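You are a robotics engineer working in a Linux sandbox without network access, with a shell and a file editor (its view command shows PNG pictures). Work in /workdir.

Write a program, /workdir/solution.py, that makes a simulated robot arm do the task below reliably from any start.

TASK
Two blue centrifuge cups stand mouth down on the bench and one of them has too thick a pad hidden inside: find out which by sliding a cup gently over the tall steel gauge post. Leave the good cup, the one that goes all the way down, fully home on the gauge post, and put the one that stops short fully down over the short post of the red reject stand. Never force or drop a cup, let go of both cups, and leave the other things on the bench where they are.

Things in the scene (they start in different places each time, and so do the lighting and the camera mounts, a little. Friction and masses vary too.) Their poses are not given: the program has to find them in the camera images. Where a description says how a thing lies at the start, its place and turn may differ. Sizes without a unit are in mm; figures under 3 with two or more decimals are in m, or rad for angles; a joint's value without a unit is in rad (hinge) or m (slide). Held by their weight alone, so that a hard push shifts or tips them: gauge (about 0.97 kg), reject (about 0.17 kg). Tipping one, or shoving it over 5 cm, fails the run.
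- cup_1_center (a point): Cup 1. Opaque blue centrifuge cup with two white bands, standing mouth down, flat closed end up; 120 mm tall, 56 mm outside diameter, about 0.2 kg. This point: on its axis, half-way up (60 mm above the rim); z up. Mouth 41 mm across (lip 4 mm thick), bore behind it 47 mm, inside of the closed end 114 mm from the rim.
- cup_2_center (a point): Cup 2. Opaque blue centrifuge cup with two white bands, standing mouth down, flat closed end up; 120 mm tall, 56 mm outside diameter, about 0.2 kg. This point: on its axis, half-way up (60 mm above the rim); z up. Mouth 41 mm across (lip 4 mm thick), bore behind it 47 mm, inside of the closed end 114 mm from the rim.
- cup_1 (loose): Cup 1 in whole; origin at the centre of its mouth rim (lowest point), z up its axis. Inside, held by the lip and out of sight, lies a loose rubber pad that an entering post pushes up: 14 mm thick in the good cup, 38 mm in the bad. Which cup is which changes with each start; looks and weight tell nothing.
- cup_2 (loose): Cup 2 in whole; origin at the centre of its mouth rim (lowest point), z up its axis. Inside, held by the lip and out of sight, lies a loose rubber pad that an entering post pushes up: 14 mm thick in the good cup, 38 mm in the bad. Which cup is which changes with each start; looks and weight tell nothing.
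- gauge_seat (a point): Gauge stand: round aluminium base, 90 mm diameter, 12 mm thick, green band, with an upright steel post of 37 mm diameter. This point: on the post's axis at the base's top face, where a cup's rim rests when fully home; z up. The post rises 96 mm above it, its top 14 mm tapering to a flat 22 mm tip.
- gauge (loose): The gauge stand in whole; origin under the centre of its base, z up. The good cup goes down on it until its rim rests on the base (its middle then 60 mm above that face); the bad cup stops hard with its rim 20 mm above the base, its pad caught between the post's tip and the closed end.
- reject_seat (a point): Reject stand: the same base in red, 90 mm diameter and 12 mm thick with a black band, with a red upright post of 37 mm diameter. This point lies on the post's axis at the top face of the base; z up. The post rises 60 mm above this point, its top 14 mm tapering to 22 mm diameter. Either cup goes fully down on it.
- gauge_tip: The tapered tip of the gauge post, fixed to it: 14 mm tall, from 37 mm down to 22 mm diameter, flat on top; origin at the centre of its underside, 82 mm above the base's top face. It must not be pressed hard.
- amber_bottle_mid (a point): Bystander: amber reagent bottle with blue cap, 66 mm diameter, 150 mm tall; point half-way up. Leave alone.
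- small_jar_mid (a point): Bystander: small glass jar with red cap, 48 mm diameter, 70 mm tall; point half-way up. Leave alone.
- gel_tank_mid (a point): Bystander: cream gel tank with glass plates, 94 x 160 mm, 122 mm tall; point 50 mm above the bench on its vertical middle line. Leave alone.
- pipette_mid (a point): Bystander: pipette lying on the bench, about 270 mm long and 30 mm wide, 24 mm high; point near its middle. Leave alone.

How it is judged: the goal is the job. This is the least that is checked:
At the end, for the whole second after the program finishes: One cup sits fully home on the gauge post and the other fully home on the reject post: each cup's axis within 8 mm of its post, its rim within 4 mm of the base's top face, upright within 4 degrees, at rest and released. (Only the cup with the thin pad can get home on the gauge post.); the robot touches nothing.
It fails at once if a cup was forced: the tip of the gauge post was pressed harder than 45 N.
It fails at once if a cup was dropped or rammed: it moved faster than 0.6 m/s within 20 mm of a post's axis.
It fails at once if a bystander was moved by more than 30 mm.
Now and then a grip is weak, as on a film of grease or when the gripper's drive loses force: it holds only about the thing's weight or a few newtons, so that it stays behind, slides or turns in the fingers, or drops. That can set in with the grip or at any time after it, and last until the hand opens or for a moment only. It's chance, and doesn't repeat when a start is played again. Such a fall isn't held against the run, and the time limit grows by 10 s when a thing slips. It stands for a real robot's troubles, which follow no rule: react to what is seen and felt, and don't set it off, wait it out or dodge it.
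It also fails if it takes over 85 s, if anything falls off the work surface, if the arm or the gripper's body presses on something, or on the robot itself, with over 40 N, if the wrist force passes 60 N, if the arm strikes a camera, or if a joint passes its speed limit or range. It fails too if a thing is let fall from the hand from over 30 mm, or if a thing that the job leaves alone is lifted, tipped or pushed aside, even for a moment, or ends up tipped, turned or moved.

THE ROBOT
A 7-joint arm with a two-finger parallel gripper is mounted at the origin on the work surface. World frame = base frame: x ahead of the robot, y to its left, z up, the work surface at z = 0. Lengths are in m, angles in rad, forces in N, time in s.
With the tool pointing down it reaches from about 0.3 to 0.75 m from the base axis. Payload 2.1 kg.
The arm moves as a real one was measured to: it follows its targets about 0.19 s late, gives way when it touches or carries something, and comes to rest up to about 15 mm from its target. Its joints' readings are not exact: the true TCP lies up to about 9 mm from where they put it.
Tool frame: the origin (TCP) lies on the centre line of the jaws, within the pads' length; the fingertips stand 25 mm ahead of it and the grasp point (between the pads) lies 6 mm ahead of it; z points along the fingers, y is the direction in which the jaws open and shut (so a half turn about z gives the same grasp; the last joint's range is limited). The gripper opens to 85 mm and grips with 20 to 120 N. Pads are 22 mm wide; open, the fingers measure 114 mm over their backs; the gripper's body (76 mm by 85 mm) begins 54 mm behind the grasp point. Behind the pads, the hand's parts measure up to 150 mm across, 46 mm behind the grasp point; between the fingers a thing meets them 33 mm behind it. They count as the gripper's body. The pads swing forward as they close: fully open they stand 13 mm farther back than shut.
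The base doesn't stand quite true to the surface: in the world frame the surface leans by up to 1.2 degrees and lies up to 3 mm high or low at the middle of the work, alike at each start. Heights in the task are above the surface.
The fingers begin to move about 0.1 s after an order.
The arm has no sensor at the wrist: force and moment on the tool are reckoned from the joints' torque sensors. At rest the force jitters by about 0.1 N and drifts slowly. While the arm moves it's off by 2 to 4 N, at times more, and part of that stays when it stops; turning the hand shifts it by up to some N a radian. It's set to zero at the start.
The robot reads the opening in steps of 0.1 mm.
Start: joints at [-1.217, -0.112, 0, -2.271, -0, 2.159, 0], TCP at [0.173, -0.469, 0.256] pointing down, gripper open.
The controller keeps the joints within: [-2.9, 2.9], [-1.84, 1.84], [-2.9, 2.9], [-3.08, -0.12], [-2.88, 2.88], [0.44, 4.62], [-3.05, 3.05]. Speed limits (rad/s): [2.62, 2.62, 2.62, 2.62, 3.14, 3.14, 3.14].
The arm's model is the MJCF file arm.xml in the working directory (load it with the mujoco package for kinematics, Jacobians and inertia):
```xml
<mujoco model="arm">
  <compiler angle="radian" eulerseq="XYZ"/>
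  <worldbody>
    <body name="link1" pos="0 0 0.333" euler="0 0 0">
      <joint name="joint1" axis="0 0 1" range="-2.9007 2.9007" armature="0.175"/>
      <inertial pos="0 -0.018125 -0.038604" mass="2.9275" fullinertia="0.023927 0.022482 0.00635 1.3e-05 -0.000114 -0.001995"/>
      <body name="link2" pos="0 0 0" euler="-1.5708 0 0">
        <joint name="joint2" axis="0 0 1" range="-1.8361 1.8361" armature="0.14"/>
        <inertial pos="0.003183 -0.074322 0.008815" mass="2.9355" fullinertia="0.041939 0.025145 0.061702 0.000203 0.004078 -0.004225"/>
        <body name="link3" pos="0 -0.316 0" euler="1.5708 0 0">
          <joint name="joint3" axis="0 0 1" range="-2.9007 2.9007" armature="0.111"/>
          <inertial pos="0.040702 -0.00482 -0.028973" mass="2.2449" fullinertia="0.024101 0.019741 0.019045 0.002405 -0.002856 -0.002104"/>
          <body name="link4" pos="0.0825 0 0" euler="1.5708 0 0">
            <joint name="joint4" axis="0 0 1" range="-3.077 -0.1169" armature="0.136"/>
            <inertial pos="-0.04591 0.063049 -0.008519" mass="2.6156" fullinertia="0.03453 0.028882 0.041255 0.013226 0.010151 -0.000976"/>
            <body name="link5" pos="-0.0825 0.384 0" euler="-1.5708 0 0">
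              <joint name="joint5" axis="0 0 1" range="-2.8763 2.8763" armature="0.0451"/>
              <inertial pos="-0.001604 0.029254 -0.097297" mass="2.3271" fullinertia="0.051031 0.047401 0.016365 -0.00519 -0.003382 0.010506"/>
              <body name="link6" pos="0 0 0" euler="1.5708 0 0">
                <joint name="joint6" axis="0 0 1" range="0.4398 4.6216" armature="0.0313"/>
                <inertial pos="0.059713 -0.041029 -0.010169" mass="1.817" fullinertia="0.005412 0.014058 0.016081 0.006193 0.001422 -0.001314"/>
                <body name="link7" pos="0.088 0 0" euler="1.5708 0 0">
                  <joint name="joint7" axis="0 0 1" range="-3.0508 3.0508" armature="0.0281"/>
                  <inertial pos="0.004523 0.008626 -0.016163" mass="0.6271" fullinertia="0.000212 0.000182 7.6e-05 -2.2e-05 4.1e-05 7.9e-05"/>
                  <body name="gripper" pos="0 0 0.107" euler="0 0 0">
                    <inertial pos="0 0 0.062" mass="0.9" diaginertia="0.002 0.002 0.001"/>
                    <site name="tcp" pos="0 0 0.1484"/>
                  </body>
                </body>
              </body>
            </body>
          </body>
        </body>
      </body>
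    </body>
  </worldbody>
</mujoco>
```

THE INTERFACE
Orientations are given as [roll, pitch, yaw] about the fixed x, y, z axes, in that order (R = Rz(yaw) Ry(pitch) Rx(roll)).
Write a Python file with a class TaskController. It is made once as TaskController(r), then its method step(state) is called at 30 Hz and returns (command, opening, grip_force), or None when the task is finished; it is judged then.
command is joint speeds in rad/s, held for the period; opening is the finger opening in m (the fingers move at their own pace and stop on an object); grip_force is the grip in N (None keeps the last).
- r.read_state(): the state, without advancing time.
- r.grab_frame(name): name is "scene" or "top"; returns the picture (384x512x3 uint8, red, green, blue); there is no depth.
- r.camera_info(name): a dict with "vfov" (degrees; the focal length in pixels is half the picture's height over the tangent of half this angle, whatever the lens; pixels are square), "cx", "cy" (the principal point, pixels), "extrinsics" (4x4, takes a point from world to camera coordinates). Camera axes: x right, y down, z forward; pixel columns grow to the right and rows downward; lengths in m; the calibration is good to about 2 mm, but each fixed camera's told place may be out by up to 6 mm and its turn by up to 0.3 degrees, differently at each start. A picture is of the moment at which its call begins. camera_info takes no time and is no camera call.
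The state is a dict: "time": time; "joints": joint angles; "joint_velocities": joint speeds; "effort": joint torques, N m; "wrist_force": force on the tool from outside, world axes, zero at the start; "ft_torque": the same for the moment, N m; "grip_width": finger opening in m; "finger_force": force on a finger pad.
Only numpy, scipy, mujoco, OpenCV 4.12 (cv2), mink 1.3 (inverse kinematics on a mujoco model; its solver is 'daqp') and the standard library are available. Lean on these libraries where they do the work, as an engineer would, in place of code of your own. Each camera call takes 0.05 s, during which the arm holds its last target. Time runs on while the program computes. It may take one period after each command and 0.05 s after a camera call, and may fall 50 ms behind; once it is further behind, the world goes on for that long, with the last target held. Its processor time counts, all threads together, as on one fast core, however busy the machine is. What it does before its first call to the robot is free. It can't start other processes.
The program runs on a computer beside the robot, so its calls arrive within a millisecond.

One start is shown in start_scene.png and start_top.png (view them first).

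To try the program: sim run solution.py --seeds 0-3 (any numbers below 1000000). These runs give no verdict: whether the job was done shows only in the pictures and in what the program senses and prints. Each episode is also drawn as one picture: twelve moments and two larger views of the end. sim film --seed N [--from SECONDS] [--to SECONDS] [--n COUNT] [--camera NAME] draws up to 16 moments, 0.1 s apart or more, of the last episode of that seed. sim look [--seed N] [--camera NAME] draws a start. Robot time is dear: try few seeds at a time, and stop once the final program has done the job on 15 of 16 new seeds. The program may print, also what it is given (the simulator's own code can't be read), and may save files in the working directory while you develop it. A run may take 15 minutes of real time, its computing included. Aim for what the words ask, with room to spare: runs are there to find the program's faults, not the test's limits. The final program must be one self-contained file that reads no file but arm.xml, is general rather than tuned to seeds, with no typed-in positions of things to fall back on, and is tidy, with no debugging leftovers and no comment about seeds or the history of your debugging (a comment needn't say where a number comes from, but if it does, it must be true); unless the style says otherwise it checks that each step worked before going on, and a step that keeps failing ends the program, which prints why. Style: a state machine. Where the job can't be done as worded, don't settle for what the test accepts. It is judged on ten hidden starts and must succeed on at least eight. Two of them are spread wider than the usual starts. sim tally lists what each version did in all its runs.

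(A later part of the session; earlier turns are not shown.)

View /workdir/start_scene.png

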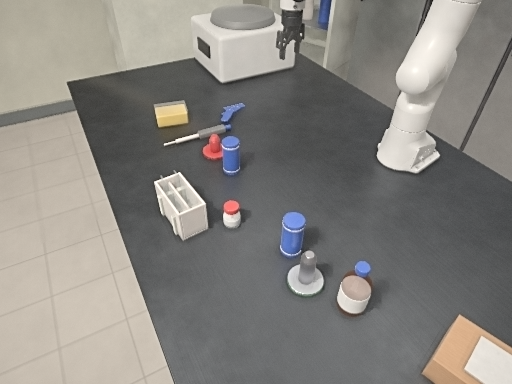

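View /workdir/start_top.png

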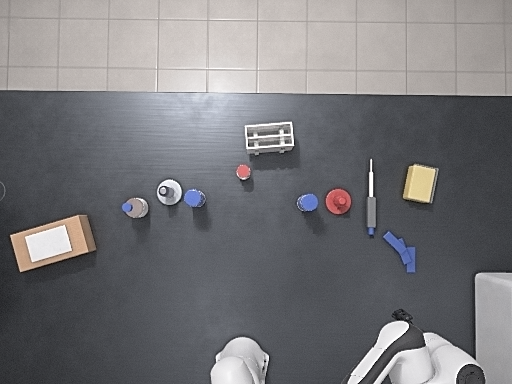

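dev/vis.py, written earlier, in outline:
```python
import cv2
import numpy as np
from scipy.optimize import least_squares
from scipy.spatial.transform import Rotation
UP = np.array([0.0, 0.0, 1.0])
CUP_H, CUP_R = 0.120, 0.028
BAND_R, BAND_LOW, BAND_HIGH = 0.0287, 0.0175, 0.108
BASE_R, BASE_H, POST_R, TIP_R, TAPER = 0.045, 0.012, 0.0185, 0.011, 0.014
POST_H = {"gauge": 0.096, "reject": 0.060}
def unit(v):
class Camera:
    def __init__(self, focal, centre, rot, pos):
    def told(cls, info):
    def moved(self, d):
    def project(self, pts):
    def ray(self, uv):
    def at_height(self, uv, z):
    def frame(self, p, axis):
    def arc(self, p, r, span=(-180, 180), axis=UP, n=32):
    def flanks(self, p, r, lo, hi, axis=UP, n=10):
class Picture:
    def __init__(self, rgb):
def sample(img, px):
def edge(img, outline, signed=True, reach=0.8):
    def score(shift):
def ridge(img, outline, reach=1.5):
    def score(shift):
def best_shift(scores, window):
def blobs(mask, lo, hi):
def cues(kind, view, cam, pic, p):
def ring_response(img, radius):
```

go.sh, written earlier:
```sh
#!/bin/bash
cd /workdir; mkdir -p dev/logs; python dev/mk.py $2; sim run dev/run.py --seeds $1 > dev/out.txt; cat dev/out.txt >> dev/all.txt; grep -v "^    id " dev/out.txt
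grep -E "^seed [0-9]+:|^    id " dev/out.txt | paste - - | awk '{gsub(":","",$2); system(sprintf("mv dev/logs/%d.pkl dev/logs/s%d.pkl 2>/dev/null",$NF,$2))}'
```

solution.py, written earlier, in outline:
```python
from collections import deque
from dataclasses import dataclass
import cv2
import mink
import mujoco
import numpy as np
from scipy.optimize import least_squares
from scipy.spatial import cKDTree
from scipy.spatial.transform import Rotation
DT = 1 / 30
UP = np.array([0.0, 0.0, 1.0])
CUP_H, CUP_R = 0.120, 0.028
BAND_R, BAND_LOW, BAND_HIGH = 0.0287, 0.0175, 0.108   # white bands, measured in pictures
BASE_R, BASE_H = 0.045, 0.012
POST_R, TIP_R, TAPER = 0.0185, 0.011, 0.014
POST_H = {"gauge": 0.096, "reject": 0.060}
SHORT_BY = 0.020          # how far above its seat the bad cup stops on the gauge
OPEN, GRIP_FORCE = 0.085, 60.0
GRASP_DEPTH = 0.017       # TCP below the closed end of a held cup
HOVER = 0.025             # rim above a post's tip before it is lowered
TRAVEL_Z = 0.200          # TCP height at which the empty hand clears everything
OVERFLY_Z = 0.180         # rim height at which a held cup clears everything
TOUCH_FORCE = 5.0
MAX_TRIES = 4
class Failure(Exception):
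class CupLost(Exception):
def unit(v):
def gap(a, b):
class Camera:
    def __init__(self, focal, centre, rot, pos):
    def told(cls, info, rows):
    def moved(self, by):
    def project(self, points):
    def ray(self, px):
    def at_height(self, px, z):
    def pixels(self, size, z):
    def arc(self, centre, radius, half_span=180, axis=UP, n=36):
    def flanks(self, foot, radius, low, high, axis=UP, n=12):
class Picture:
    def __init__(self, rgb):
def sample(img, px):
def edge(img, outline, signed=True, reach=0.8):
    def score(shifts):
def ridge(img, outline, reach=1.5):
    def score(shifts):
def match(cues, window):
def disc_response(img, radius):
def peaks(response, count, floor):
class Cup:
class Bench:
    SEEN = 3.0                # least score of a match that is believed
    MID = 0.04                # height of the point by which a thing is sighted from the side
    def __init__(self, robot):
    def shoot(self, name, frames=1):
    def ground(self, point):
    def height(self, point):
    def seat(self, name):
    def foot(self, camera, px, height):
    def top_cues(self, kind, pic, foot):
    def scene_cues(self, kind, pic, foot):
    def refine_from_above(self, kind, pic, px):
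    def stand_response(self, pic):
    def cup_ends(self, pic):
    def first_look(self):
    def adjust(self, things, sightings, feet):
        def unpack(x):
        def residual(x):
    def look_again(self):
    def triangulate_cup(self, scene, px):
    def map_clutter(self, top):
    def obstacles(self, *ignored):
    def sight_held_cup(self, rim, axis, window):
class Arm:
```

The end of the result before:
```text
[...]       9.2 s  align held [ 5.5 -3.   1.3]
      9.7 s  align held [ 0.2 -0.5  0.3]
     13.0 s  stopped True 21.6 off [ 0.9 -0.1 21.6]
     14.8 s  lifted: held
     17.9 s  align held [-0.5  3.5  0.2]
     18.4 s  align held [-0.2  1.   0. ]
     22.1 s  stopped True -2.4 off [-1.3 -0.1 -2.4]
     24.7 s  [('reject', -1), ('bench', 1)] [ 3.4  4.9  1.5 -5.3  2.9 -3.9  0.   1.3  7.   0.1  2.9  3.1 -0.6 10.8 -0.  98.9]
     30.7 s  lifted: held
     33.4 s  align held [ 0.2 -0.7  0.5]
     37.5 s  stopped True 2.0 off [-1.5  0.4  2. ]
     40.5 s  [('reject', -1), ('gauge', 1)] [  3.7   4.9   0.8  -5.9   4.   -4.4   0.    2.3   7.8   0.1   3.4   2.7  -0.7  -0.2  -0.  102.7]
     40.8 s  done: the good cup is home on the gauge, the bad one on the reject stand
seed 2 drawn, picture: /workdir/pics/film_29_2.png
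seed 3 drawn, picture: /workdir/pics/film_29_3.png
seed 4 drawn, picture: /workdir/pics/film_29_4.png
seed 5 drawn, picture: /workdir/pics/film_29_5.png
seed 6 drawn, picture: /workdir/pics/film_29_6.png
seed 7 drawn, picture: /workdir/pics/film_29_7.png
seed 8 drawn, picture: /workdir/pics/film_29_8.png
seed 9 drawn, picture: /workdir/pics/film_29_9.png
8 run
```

```bash
cd /workdir; cat > dev/off.py <<'E'
import sys,pickle; sys.path.insert(0,'.')
from solution import *
np.set_printoptions(precision=1,suppress=True,linewidth=200)
O=[];X=[]
for i in map(int,sys.argv[1:]):
    D=pickle.load(open(f'dev/logs/s{i}.pkl','rb')); L=D['log']; a=Arm(); h=Hand(a,np.array([.56,0,0])); h.x=L[-1]['x']; o=[]
    for t,n in D['marks']:
        if n=='lift':
            l=[l for l in L if l['time']>=t][0]; a.sense(l['joints']); o.append(h.offset()*1e3); w=l['grip_width']; print(i,a.tcp*1e3,o[-1],'hold',l['x'][13:]*1e3,round(w*1e3,1))
    O.append(o[0]); X.append(h.x)
print(np.mean(O,0),np.std(O,0)); print(np.mean(X,0)*1e3,np.std(X,0)*1e3)
E
python dev/off.py 0 1 2 3 4 5 6 7 8 9; sim tally
```

```text
0 [ 366.2 -202.2  102.3] [-3.8  6.4 -3.9] hold [ -0.2   0.1 101.8] 55.5
0 [722.9  41.2 135.3] [-4.8  6.  -4.7] hold [  7.4   0.2 100.6] 55.5
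0 [427.6 203.3 104.3] [-6.3  2.3 -3.2] hold [  0.8  -0.3 102.7] 55.1
1 [ 607.2 -206.8  103.1] [-3.   6.5 -6.9] hold [  0.2   0.1 102.1] 54.4
1 [684.7 -85.  134.8] [-3.4  5.7 -7.2] hold [  5.6   0.2 101.2] 54.4
1 [452.9  73.  105.4] [-5.2  2.7 -4.7] hold [  0.6  -0.5 103.3] 54.8
2 [489.7 -32.1 101.8] [-3.7  8.  -2.9] hold [ -0.1   0.3 101.4] 54.1
2 [647.  191.4 102. ] [-4.5  7.8 -3. ] hold [ -0.2   0.2 102.4] 54.1
3 [ 394.1 -173.1  102.3] [-2.1  1.6 -1.6] hold [  0.3   0.1 101.9] 55.5
3 [530.3 -87.6 135.1] [-2.5  1.8 -1.9] hold [  0.5   0.1 102. ] 55.5
3 [434.5  29.1 101. ] [-3.4  0.6 -1.6] hold [  0.5   0.5 101.8] 55.5
4 [512.2  52.  102.6] [-5.8  4.6 -3.8] hold [ -0.1   0.1 102. ] 54.5
4 [648.1 255.8 104.8] [-6.6  4.7 -5. ] hold [  0.2   0.7 101.4] 55.4
5 [ 593.9 -173.5  103.3] [-1.5  2.1 -2.7] hold [  0.1   0.1 102.2] 55.5
5 [545.8 -74.6 134. ] [-2.   1.5 -2.5] hold [  0.1   0.  102. ] 55.5
5 [495.6  88.2 101.8] [-2.8  0.4 -2.1] hold [  1.2   0.5 101.8] 55.1
6 [ 506.  -105.7  102. ] [-1.1  4.1 -1.5] hold [  0.1  -0.  102.3] 55.1
6 [664.3 -77.  101. ] [-1.1  4.7 -1.6] hold [ -0.3  -0.2 102.2] 54.0
7 [ 569.2 -104.3  103.2] [-5.6  7.4 -4.7] hold [ -0.4   0.3 101.6] 55.2
7 [ 637.8 -209.4  137.3] [-4.4  8.1 -5.6] hold [  0.9   0.5 101.4] 55.2
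7 [552.2  69.5 105. ] [-6.7  5.8 -3.9] hold [  1.3  -0.1 102.5] 54.5
8 [449.2  38.8 100.9] [-1.1  1.6 -0.2] hold [  1.7  -0.  102.4] 55.5
8 [471.3 -97.4 101.3] [-0.5  1.7  0.1] hold [  0.3   0.2 102.1] 55.5
9 [453.   25.3 102. ] [-2.9  9.4 -4.2] hold [  0.3  -0.  102.3] 55.4
9 [710.7 -93.4 138.1] [-1.2 11.6 -7.2] hold [  9.8   0.7 101.3] 55.4
9 [623.4 109.  109.1] [-2.8  9.8 -5.6] hold [  0.4  -0.4 102.8] 54.4
[-3.1  5.2 -3.2] [1.6 2.7 1.8]
[  2.4   2.5   1.5  -4.4   2.8  -2.9   0.   -0.2   2.6   0.1   1.6   0.6   1.    0.1   0.  101.7] [0.7 1.6 0.6 2.  0.7 1.7 0.  1.1 2.4 0.  1.8 1.  0.8 1.1 0.4 0.5]
version 1, dev/cap.py: 2 runs, on seeds 0-1; peak wrist force 0 N, highest fall 0 mm, largest shift of a thing to be left alone 0 mm
version 2, dev/cap.py: 16 runs, on seeds 0-15; peak wrist force 0 N, highest fall 0 mm, largest shift of a thing to be left alone 0 mm
version 3, dev/arm1.py: 1 runs, on seeds 0; peak wrist force 1 N, highest fall 0 mm, largest shift of a thing to be left alone 0 mm
version 4, dev/run.py: 2 runs, on seeds 0-1; peak wrist force 10 N, highest fall 2 mm, largest shift of a thing to be left alone 388 mm
version 5, dev/run.py: 8 runs, on seeds 2-9; peak wrist force 10 N, highest fall 2 mm, largest shift of a thing to be left alone 417 mm
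The program as it stands hasn't run.
```

```bash
cd /workdir; python - <<'E'
import pickle,numpy as np
for i in range(10):
    L=pickle.load(open(f'dev/logs/s{i}.pkl','rb'))['log']; f=np.array([l['finger_force'] for l in L if l['holding']]); print(i,f.min().round(1),f.max().round(1))
E
cat > dev/inj_drop.py <<'E'
_U=TaskController
class TaskController(_U):
    t0=None; done=False
    def step(s,st):
        st=dict(st)
        if s.t0 is None and s.current.__name__=='carry': s.t0=st['time']+0.5+(s.id%7)*.12
        on=s.t0 is not None and st['time']>s.t0 and not s.done
        if on and s.opening>0: s.done=True; on=False
        o=super().step(st)
        if o and on and st['time']<s.t0+.25: o=(o[0],.060,o[2])
        if s.done and s.current.__name__ in ('approach',) or len(s.tries): s.save(); return None
        return o
E
dev/go.sh 0,2,4,7 dev/inj_drop.py
```

```text
0 63.6 65.9
1 62.6 64.6
2 63.3 65.0
3 63.7 65.8
4 62.9 64.9
5 63.6 64.8
6 63.6 65.8
7 63.4 66.0
8 63.1 66.1
9 63.4 65.2
seed 0: ran (11.14 s, 0.07 s of it while the program computed)
  peaks (forces smoothed over 0.04 s; joint_speed as a share of its limit): {'wrist_N': 9.06, 'joint_speed': 0.46}
  printed:
      6.0 s  lifted: held
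      7.6 s  the cup slipped out of the fingers
      9.6 s  [('bench', 0)] [ -0.1   0.7  -0.4  -1.4   0.5  -0.   -0.   -0.1  -0.1   0.1  -0.2   0.8  -0.    0.2   0.  101.7]
      9.8 s  a cup is not to be seen upright
seed 2: ran (12.4 s, 0.07 s of it while the program computed)
  peaks (forces smoothed over 0.04 s; joint_speed as a share of its limit): {'wrist_N': 8.08, 'joint_speed': 0.43}
  printed:
      7.3 s  lifted: held
      8.8 s  the cup slipped out of the fingers
     10.9 s  [('bench', 0)] [  0.2   1.1  -0.3  -2.8   1.2  -0.8   0.   -2.3   0.7   0.1  -1.4   0.4  -0.2  -1.2   0.3 101.4]
     11.1 s  a cup is not to be seen upright
seed 4: ran (13.0 s, 0.07 s of it while the program computed)
  peaks (forces smoothed over 0.04 s; joint_speed as a share of its limit): {'wrist_N': 6.56, 'joint_speed': 0.53}
  printed:
      7.2 s  lifted: held
      8.7 s  the cup slipped out of the fingers
     11.5 s  [('bench', -1)] [  0.1   0.6  -0.   -0.9   0.3   0.1  -0.    0.3   0.3   0.   -0.4   0.7  -0.    0.7  -0.  101.7]
     11.7 s  a cup is not to be seen upright
seed 7: ran (12.39 s, 0.09 s of it while the program computed)
  peaks (forces smoothed over 0.04 s; joint_speed as a share of its limit): {'wrist_N': 7.53, 'joint_speed': 0.49}
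  printed:
      6.8 s  lifted: held
      8.4 s  the cup slipped out of the fingers
     10.9 s  [('bench', 1), ('bench', 34)] [ -0.5   0.9  -0.8  -1.7   0.3  -0.6   0.   -1.8  -0.5   0.   -0.6   0.4  -0.2  -0.7   0.2 101.6]
seed 0 drawn, picture: /workdir/pics/film_33_0.png
seed 2 drawn, picture: /workdir/pics/film_33_2.png
seed 4 drawn, picture: /workdir/pics/film_33_4.png
seed 7 drawn, picture: /workdir/pics/film_33_7.png
4 run
```

```bash
cd /workdir; mkdir -p dev/drops; for i in 0 2 4 7; do cp dev/logs/s$i.pkl dev/drops/a$i.pkl; done; cat > dev/last.py <<'E'
import pickle,cv2,numpy as np,sys
o=[]
for f in sys.argv[1:]:
    F=pickle.load(open(f,'rb'))['frames']; t=[x for x in F if x[1]=='top'][-1][2]; s=[x for x in F if x[1]=='scene'][-1][2]
    o.append(np.vstack([cv2.resize(x[...,::-1],None,fx=2.6,fy=2.6,interpolation=cv2.INTER_CUBIC) for x in (t[100:300,160:350],s[100:300,160:350])]))
cv2.imwrite('dev/z.png',np.hstack(o))
E
python dev/last.py dev/drops/a*.pkl
```

View /workdir/dev/z.png

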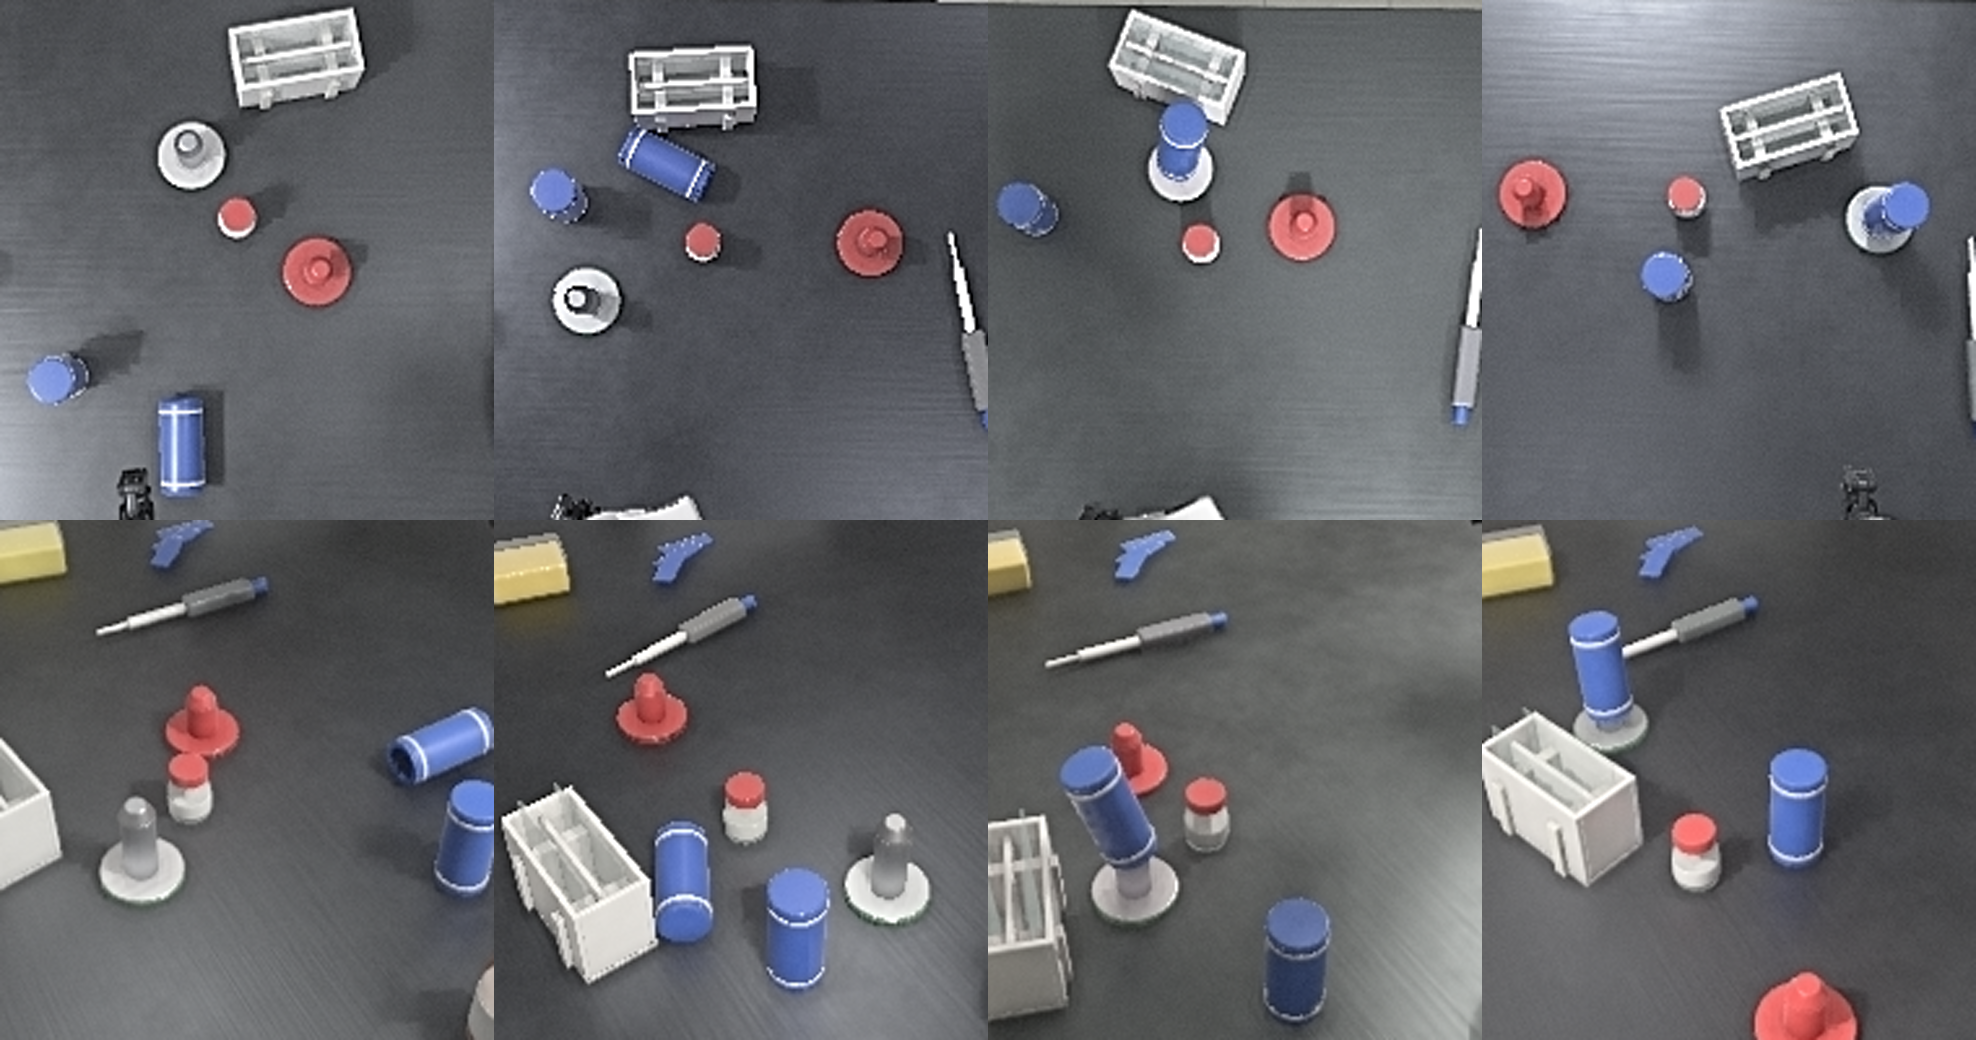

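```bash
cd /workdir; time sim look --seed 100 --camera top; python -c "
import cv2,glob
for f in glob.glob('pics/*100*'): print(f,cv2.imread(f).shape)"
```

```text
picture: /workdir/pics/look_1.png

real	0m4.659s
user	0m0.044s
sys	0m0.037s
```

```bash
cd /workdir; mkdir -p dev/looks; for i in $(seq 100 147); do f=$(sim look --seed $i --camera top | awk '{print $2}'); mv $f dev/looks/$i.png; done; python - <<'E'
import cv2,numpy as np
ims=[]
for i in range(100,148):
    im=cv2.imread(f'dev/looks/{i}.png'); sh=im.shape; im=cv2.resize(im,(512,384))[85:310,110:400].copy(); cv2.putText(im,str(i),(3,220),0,.5,(0,255,255)); ims.append(im)
print(sh); cv2.imwrite('dev/m.png',np.vstack([np.hstack(ims[i*6:i*6+6]) for i in range(8)]))
E
```

View /workdir/dev/m.png

```text
(384, 512, 3)
```

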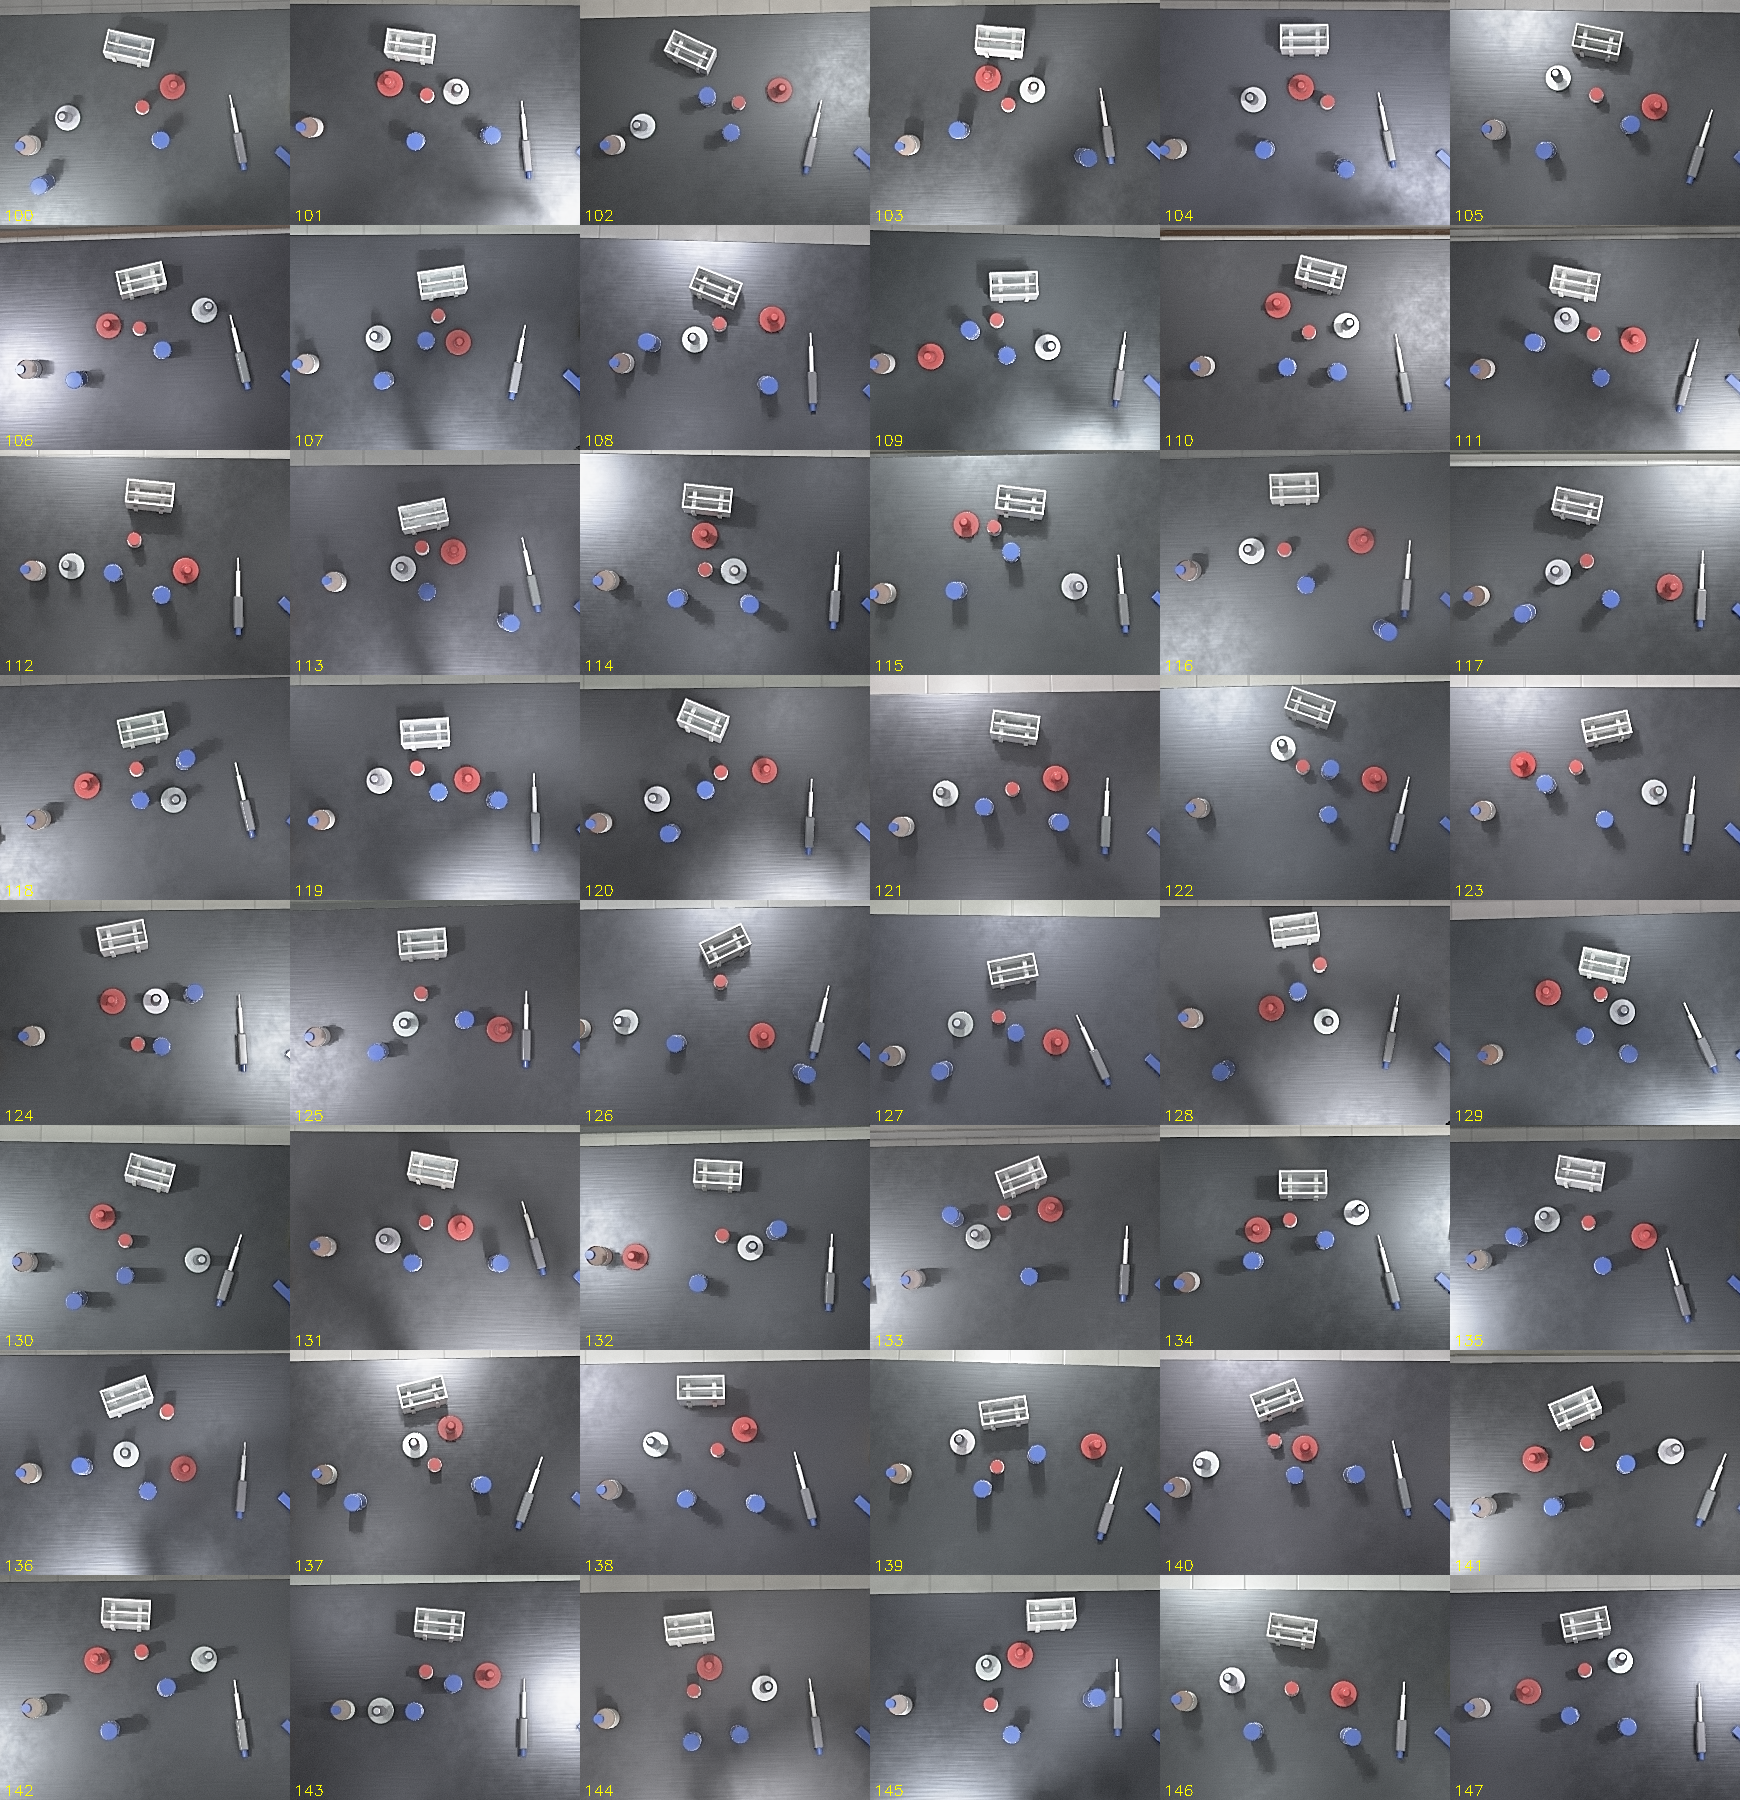

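```bash
cd /workdir; cat > dev/t2.py <<'E'
import sys; sys.path.insert(0,'.')
from solution import *
import vis
M=[]
for i in range(100,148):
    p=Picture(cv2.imread(f'dev/looks/{i}.png')[...,::-1]); rb=374.5*.045/1.322; rc=374.5*.028/1.214
    red=disc_response(p.red,rb)
    M.append([v for X,n in ((disc_response(p.light,rb)-np.maximum(red,0),2),(red,2),(disc_response(p.blue,rc),3)) for _,v in vis.peaks(X,n,10)])
M=np.array(M); print(M.min(0).round(2),M.max(0).round(2),M.argmin(0)+100, (M[:,5]-M[:,6]).min())
E
python dev/t2.py
cat > dev/pose.py <<'E'
import sys,pickle,time; sys.path.insert(0,'.')
from solution import *
from scipy.optimize import differential_evolution
np.set_printoptions(precision=3,suppress=True,linewidth=200)
def pose_score(cam,pic,mid,axis,dbg=None):
    view=unit(cam.pos-mid); facing=(axis*view).sum(-1,keepdims=True)
    side=unit(np.cross(axis,view)); near=np.cross(side,axis); sign=np.where(facing>0,1.,-1.)
    def look(img,along,radius,angle,flip=1.):
        p=mid[:,None]+(along*np.ones_like(facing))[...,None]*axis[:,None]+radius*(np.cos(angle)[:,None]*near[:,None]+np.sin(angle)[:,None]*side[:,None])
        if dbg is not None: dbg.append(cam.project(p)[0])
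        return sample(img,cam.project(p))
    half=np.radians(np.linspace(-75,75,7)); flank=np.linspace(-.035,.035,5)
    angle=np.r_[half,half+np.pi,[np.pi/2]*5,[-np.pi/2]*5]
    def outline(grow):
        e=np.ones(7)*(CUP_H/2+grow)
        return look(pic.tint,np.concatenate([-sign*e,sign*e,flank+0*sign,flank+0*sign],1),CUP_R+grow,angle)
    shape=(outline(-.004)-outline(.004)).mean(1)
    fill=look(pic.tint,flank,CUP_R,np.zeros(5)).mean(1)
    arc=np.radians(np.linspace(-70,70,9))
    bands=look(pic.lines,np.repeat([BAND_LOW,BAND_HIGH],9)-CUP_H/2,BAND_R,np.tile(arc,2)).mean(1)
    end=(look(pic.tint,sign*np.full(4,CUP_H/2),.008,np.arange(4)*np.pi/2).mean(1)-.5)*facing[:,0]
    return np.array([shape,.5*fill,bands*np.sqrt(1-facing[:,0]**2),.3*end])
def prep(p):
    p.tint=np.clip(p.blue/(p.light+30)*2.2,0,1)
    p.lines=np.sqrt(np.clip((cv2.GaussianBlur(p.light,(0,0),.6)-cv2.medianBlur(p.light,5))/60,0,1))
def fit(b,top,scene,px,seed=0):
    def pose(x):
        x=x.T.reshape(-1,5); ray=b.top.ray(px+x[:,:2]); mid=b.top.pos+ray*((x[:,2]-b.height(b.top.pos))/(ray@b.normal))[:,None]
        return mid,Rotation.from_rotvec(np.c_[x[:,3:],0*x[:,0]]).apply(b.normal)
    def cost(x):
        mid,axis=pose(x); low=(mid-b.origin)@b.normal-CUP_H/2*abs(axis@b.normal)-CUP_R*np.sqrt(np.clip(1-(axis@b.normal)**2,0,1))
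        return -(pose_score(b.top,top,mid,axis)+pose_score(b.scene,scene,mid,axis)).sum(0)+50*np.maximum(-low-.002,0)
    r=differential_evolution(cost,[(-7,7),(-7,7),(.024,.17),(-1.65,1.65),(-1.65,1.65)],popsize=30,maxiter=45,tol=0,polish=False,vectorized=True,updating='deferred',seed=seed,recombination=.9,mutation=(.3,.8))
    mid,axis=pose(r.x); return mid,axis,r.fun
class R:
    def __init__(s,D): s.D=D; s.k=0
    def grab_frame(s,n): return [x for x in s.D['frames'] if x[1]==n][s.k][2]
    def camera_info(s,n): return s.D['info'][n]
if __name__=='__main__':
  for f in sys.argv[1:]:
    r=R(pickle.load(open(f,'rb'))); b=Bench(r); b.first_look(); r.k=-1; top,scene=b.shoot('top'),b.shoot('scene'); prep(top); prep(scene)
    mask=cv2.morphologyEx((top.blue>30).astype(np.uint8),cv2.MORPH_CLOSE,np.ones((5,5))); n,lab,st,ce=cv2.connectedComponentsWithStats(mask)
    for k in range(1,n):
        if st[k,4]>150:
          for seed in range(3):
            t=time.time(); mid,axis,c=fit(b,top,scene,ce[k],seed); t=time.time()-t
            rim=(mid-CUP_H/2*axis)[0]
            S=lambda a:(pose_score(b.top,top,mid,a)+pose_score(b.scene,scene,mid,a))[:,0]
            print(f[-6:],st[k,4],round(t,2),rim,axis[0],round(b.height(rim)*1e3,1),round(c,2),S(axis),S(-axis).sum().round(2),round(min(gap(rim,s) for s in b.stands.values())*1e3,1))
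E
python dev/pose.py dev/drops/a*.pkl dev/logs/s1.pkl dev/logs/s8.pkl
```

```text
[0.46 0.24 0.64 0.26 0.61 0.55 0.32] [0.75 0.46 0.75 0.33 0.68 0.67 0.49] [122 104 102 100 130 128 124] 0.07283240556716919
a0.pkl 311 0.51 [ 0.421  0.209 -0.001] [ 0.002 -0.019  1.   ] -0.6 -2.55 [0.793 0.805 0.711 0.245] 1.75 341.0
a0.pkl 311 0.51 [ 0.421  0.209 -0.001] [ 0.001 -0.019  1.   ] -0.7 -2.55 [0.795 0.804 0.71  0.245] 1.76 341.0
a0.pkl 311 0.52 [ 0.421  0.209 -0.001] [ 0.001 -0.019  1.   ] -0.5 -2.55 [0.794 0.806 0.71  0.244] 1.75 341.0
a0.pkl 577 0.51 [ 0.426 -0.508  0.016] [-0.48  -0.278  0.832] 15.2 -1.41 [0.415 0.686 0.217 0.095] 1.08 401.5
a0.pkl 577 0.5 [ 0.34  -0.585  0.027] [0.799 0.601 0.011] 26.0 -1.54 [0.482 0.781 0.178 0.099] 1.3 504.8
a0.pkl 577 0.5 [ 0.453 -0.51   0.027] [-0.86  -0.511 -0.004] 26.1 -1.45 [0.326 0.873 0.191 0.059] 1.29 394.5
a0.pkl 625 0.51 [0.392 0.053 0.027] [-0.999 -0.005  0.033] 26.7 -3.39 [ 0.726  0.963  1.748 -0.043] 2.32 246.1
a0.pkl 625 0.51 [0.267 0.052 0.031] [ 1.     0.008 -0.021] 31.4 -3.52 [0.751 0.956 1.751 0.064] 2.09 342.2
a0.pkl 625 0.5 [0.268 0.052 0.03 ] [ 1.     0.01  -0.019] 31.2 -3.52 [0.749 0.957 1.751 0.064] 2.12 342.0
a2.pkl 586 0.48 [0.732 0.127 0.026] [-0.451 -0.892  0.04 ] 26.6 -3.48 [ 0.897  0.997  1.67  -0.08 ] 2.67 218.9
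a2.pkl 586 0.48 [0.677 0.016 0.029] [ 0.446  0.895 -0.004] 28.8 -3.79 [0.957 1.004 1.746 0.081] 2.42 224.8
a2.pkl 586 0.51 [0.732 0.127 0.026] [-0.451 -0.891  0.047] 26.3 -3.48 [ 0.914  0.996  1.652 -0.079] 2.68 218.9
a2.pkl 299 0.51 [0.657 0.217 0.01 ] [ 0.005 -0.015  1.   ] 10.6 -2.71 [0.94  0.927 0.578 0.265] 1.87 143.3
a2.pkl 299 0.5 [0.66  0.221 0.018] [0.005 0.004 1.   ] 18.5 -2.66 [0.83  0.992 0.592 0.242] 1.84 147.7
a2.pkl 299 0.54 [0.657 0.217 0.01 ] [ 0.004 -0.014  1.   ] 10.7 -2.71 [0.939 0.929 0.577 0.265] 1.86 143.5
a2.pkl 606 0.52 [ 0.343 -0.567  0.026] [0.84  0.54  0.057] 27.1 -1.67 [0.45  0.897 0.205 0.116] 1.43 440.9
a2.pkl 606 0.51 [ 0.337 -0.578  0.025] [0.842 0.539 0.003] 26.0 -1.7 [0.497 0.878 0.203 0.122] 1.45 453.6
a2.pkl 606 0.53 [ 0.439 -0.497  0.089] [-0.612 -0.562 -0.556] 89.9 -1.44 [0.413 0.894 0.096 0.037] 1.36 329.7
a4.pkl 479 0.53 [0.709 0.066 0.068] [ 0.231 -0.129  0.964] 68.0 -3.24 [1.115 0.956 0.938 0.231] 2.25 1.7
a4.pkl 479 0.54 [0.709 0.066 0.068] [ 0.23  -0.129  0.965] 68.0 -3.24 [1.115 0.957 0.938 0.231] 2.25 1.7
a4.pkl 479 0.51 [0.709 0.066 0.068] [ 0.23  -0.131  0.964] 68.1 -3.24 [1.11  0.957 0.941 0.231] 2.25 1.9
a4.pkl 296 0.56 [0.645 0.266 0.004] [-0.003 -0.003  1.   ] 4.0 -2.41 [0.821 0.864 0.497 0.231] 1.68 211.5
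a4.pkl 296 0.48 [ 0.642  0.263 -0.001] [-0.003 -0.002  1.   ] -0.9 -2.44 [0.778 0.851 0.576 0.232] 1.69 209.5
a4.pkl 296 0.49 [ 0.642  0.263 -0.001] [-0.004 -0.001  1.   ] -0.8 -2.44 [0.777 0.851 0.576 0.232] 1.7 209.5
a4.pkl 667 0.51 [ 0.34  -0.583  0.029] [0.798 0.602 0.008] 26.0 -1.74 [0.56  0.834 0.23  0.12 ] 1.48 559.0
a4.pkl 667 0.5 [ 0.34  -0.582  0.029] [0.797 0.604 0.014] 26.0 -1.74 [0.557 0.833 0.233 0.121] 1.48 558.6
a4.pkl 667 0.5 [ 0.34  -0.582  0.029] [0.799 0.601 0.015] 26.0 -1.74 [0.556 0.834 0.233 0.12 ] 1.48 558.8
a7.pkl 404 0.5 [ 0.633 -0.211  0.032] [-0.    -0.106  0.994] 31.0 -3.22 [1.056 0.983 0.959 0.217] 2.19 0.7
a7.pkl 404 0.51 [ 0.633 -0.211  0.032] [-0.001 -0.107  0.994] 30.9 -3.22 [1.056 0.982 0.96  0.217] 2.19 0.8
a7.pkl 404 0.5 [ 0.633 -0.211  0.032] [-0.001 -0.105  0.994] 30.7 -3.22 [1.054 0.987 0.956 0.217] 2.18 1.0
a7.pkl 297 0.52 [0.55  0.081 0.007] [-0.003 -0.02   1.   ] 7.6 -2.85 [0.942 0.985 0.668 0.253] 2.05 211.3
a7.pkl 297 0.51 [0.55  0.081 0.007] [-0.001 -0.018  1.   ] 7.9 -2.84 [0.936 0.985 0.671 0.253] 2.05 211.4
a7.pkl 297 0.54 [0.55  0.081 0.007] [-0.003 -0.021  1.   ] 7.3 -2.85 [0.94  0.987 0.668 0.253] 2.04 211.3
a7.pkl 683 0.5 [ 0.433 -0.506  0.018] [-0.519 -0.327  0.79 ] 15.2 -1.52 [0.443 0.703 0.293 0.079] 1.3 357.1
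a7.pkl 683 0.5 [ 0.339 -0.585  0.029] [ 0.81   0.586 -0.001] 26.0 -1.64 [0.545 0.792 0.185 0.119] 1.35 476.5
a7.pkl 683 0.49 [ 0.339 -0.584  0.029] [ 0.81   0.586 -0.001] 26.0 -1.64 [0.547 0.793 0.182 0.12 ] 1.35 476.3
s1.pkl 302 0.49 [ 0.68  -0.085  0.013] [ 0.012 -0.004  1.   ] 12.3 -2.68 [1.026 0.752 0.655 0.246] 1.82 2.1
s1.pkl 302 0.47 [ 0.68  -0.085  0.013] [ 0.01  -0.006  1.   ] 12.3 -2.68 [1.026 0.751 0.656 0.245] 1.82 2.1
s1.pkl 302 0.47 [ 0.68  -0.085  0.013] [ 0.009 -0.005  1.   ] 12.3 -2.68 [1.026 0.751 0.656 0.245] 1.83 2.0
s1.pkl 260 0.49 [0.616 0.182 0.029] [-0.013  0.035  0.999] 30.0 -2.67 [0.9   0.942 0.574 0.252] 1.89 11.7
s1.pkl 260 0.46 [0.615 0.182 0.028] [0.002 0.021 1.   ] 28.7 -2.66 [0.899 0.921 0.593 0.249] 1.84 10.9
s1.pkl 260 0.49 [0.615 0.182 0.028] [0.004 0.021 1.   ] 28.7 -2.66 [0.901 0.921 0.592 0.25 ] 1.84 10.9
s1.pkl 616 0.48 [ 0.35  -0.584  0.028] [0.727 0.686 0.023] 26.0 -1.61 [0.55  0.743 0.17  0.147] 1.32 596.8
s1.pkl 616 0.48 [ 0.358 -0.583  0.027] [0.677 0.733 0.065] 26.0 -1.61 [0.55  0.732 0.187 0.145] 1.31 591.6
s1.pkl 616 0.5 [ 0.335 -0.577  0.027] [0.841 0.54  0.002] 26.0 -1.63 [0.465 0.824 0.237 0.106] 1.43 599.5
s8.pkl 248 0.5 [ 0.663 -0.186  0.018] [-0.101  0.134  0.986] 16.2 -2.29 [0.811 0.915 0.349 0.213] 1.69 18.3
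s8.pkl 248 0.5 [ 0.662 -0.184  0.011] [-0.127  0.074  0.989] 9.1 -2.25 [0.765 0.865 0.408 0.209] 1.65 16.7
s8.pkl 248 0.48 [ 0.663 -0.185  0.018] [-0.101  0.134  0.986] 16.2 -2.29 [0.811 0.915 0.349 0.213] 1.69 18.3
s8.pkl 244 0.49 [0.572 0.184 0.063] [-0.454 -0.863 -0.224] 65.5 -1.34 [0.239 0.529 0.445 0.13 ] 0.9 68.9
s8.pkl 244 0.48 [0.545 0.132 0.02 ] [ 0.009 -0.016  1.   ] 21.5 -1.84 [0.781 0.634 0.347 0.074] 1.43 10.8
s8.pkl 244 0.48 [0.545 0.132 0.02 ] [ 0.009 -0.017  1.   ] 21.5 -1.84 [0.783 0.634 0.346 0.074] 1.44 10.8
s8.pkl 606 0.49 [ 0.352 -0.582  0.03 ] [0.752 0.654 0.085] 25.9 -1.48 [0.491 0.744 0.152 0.091] 1.29 508.9
s8.pkl 606 0.5 [ 0.354 -0.587  0.03 ] [0.727 0.683 0.069] 26.0 -1.47 [0.515 0.718 0.154 0.087] 1.31 511.9
s8.pkl 606 0.51 [ 0.457 -0.52   0.029] [-0.914 -0.363  0.182] 25.5 -1.44 [0.391 0.702 0.288 0.055] 1.23 399.1
```

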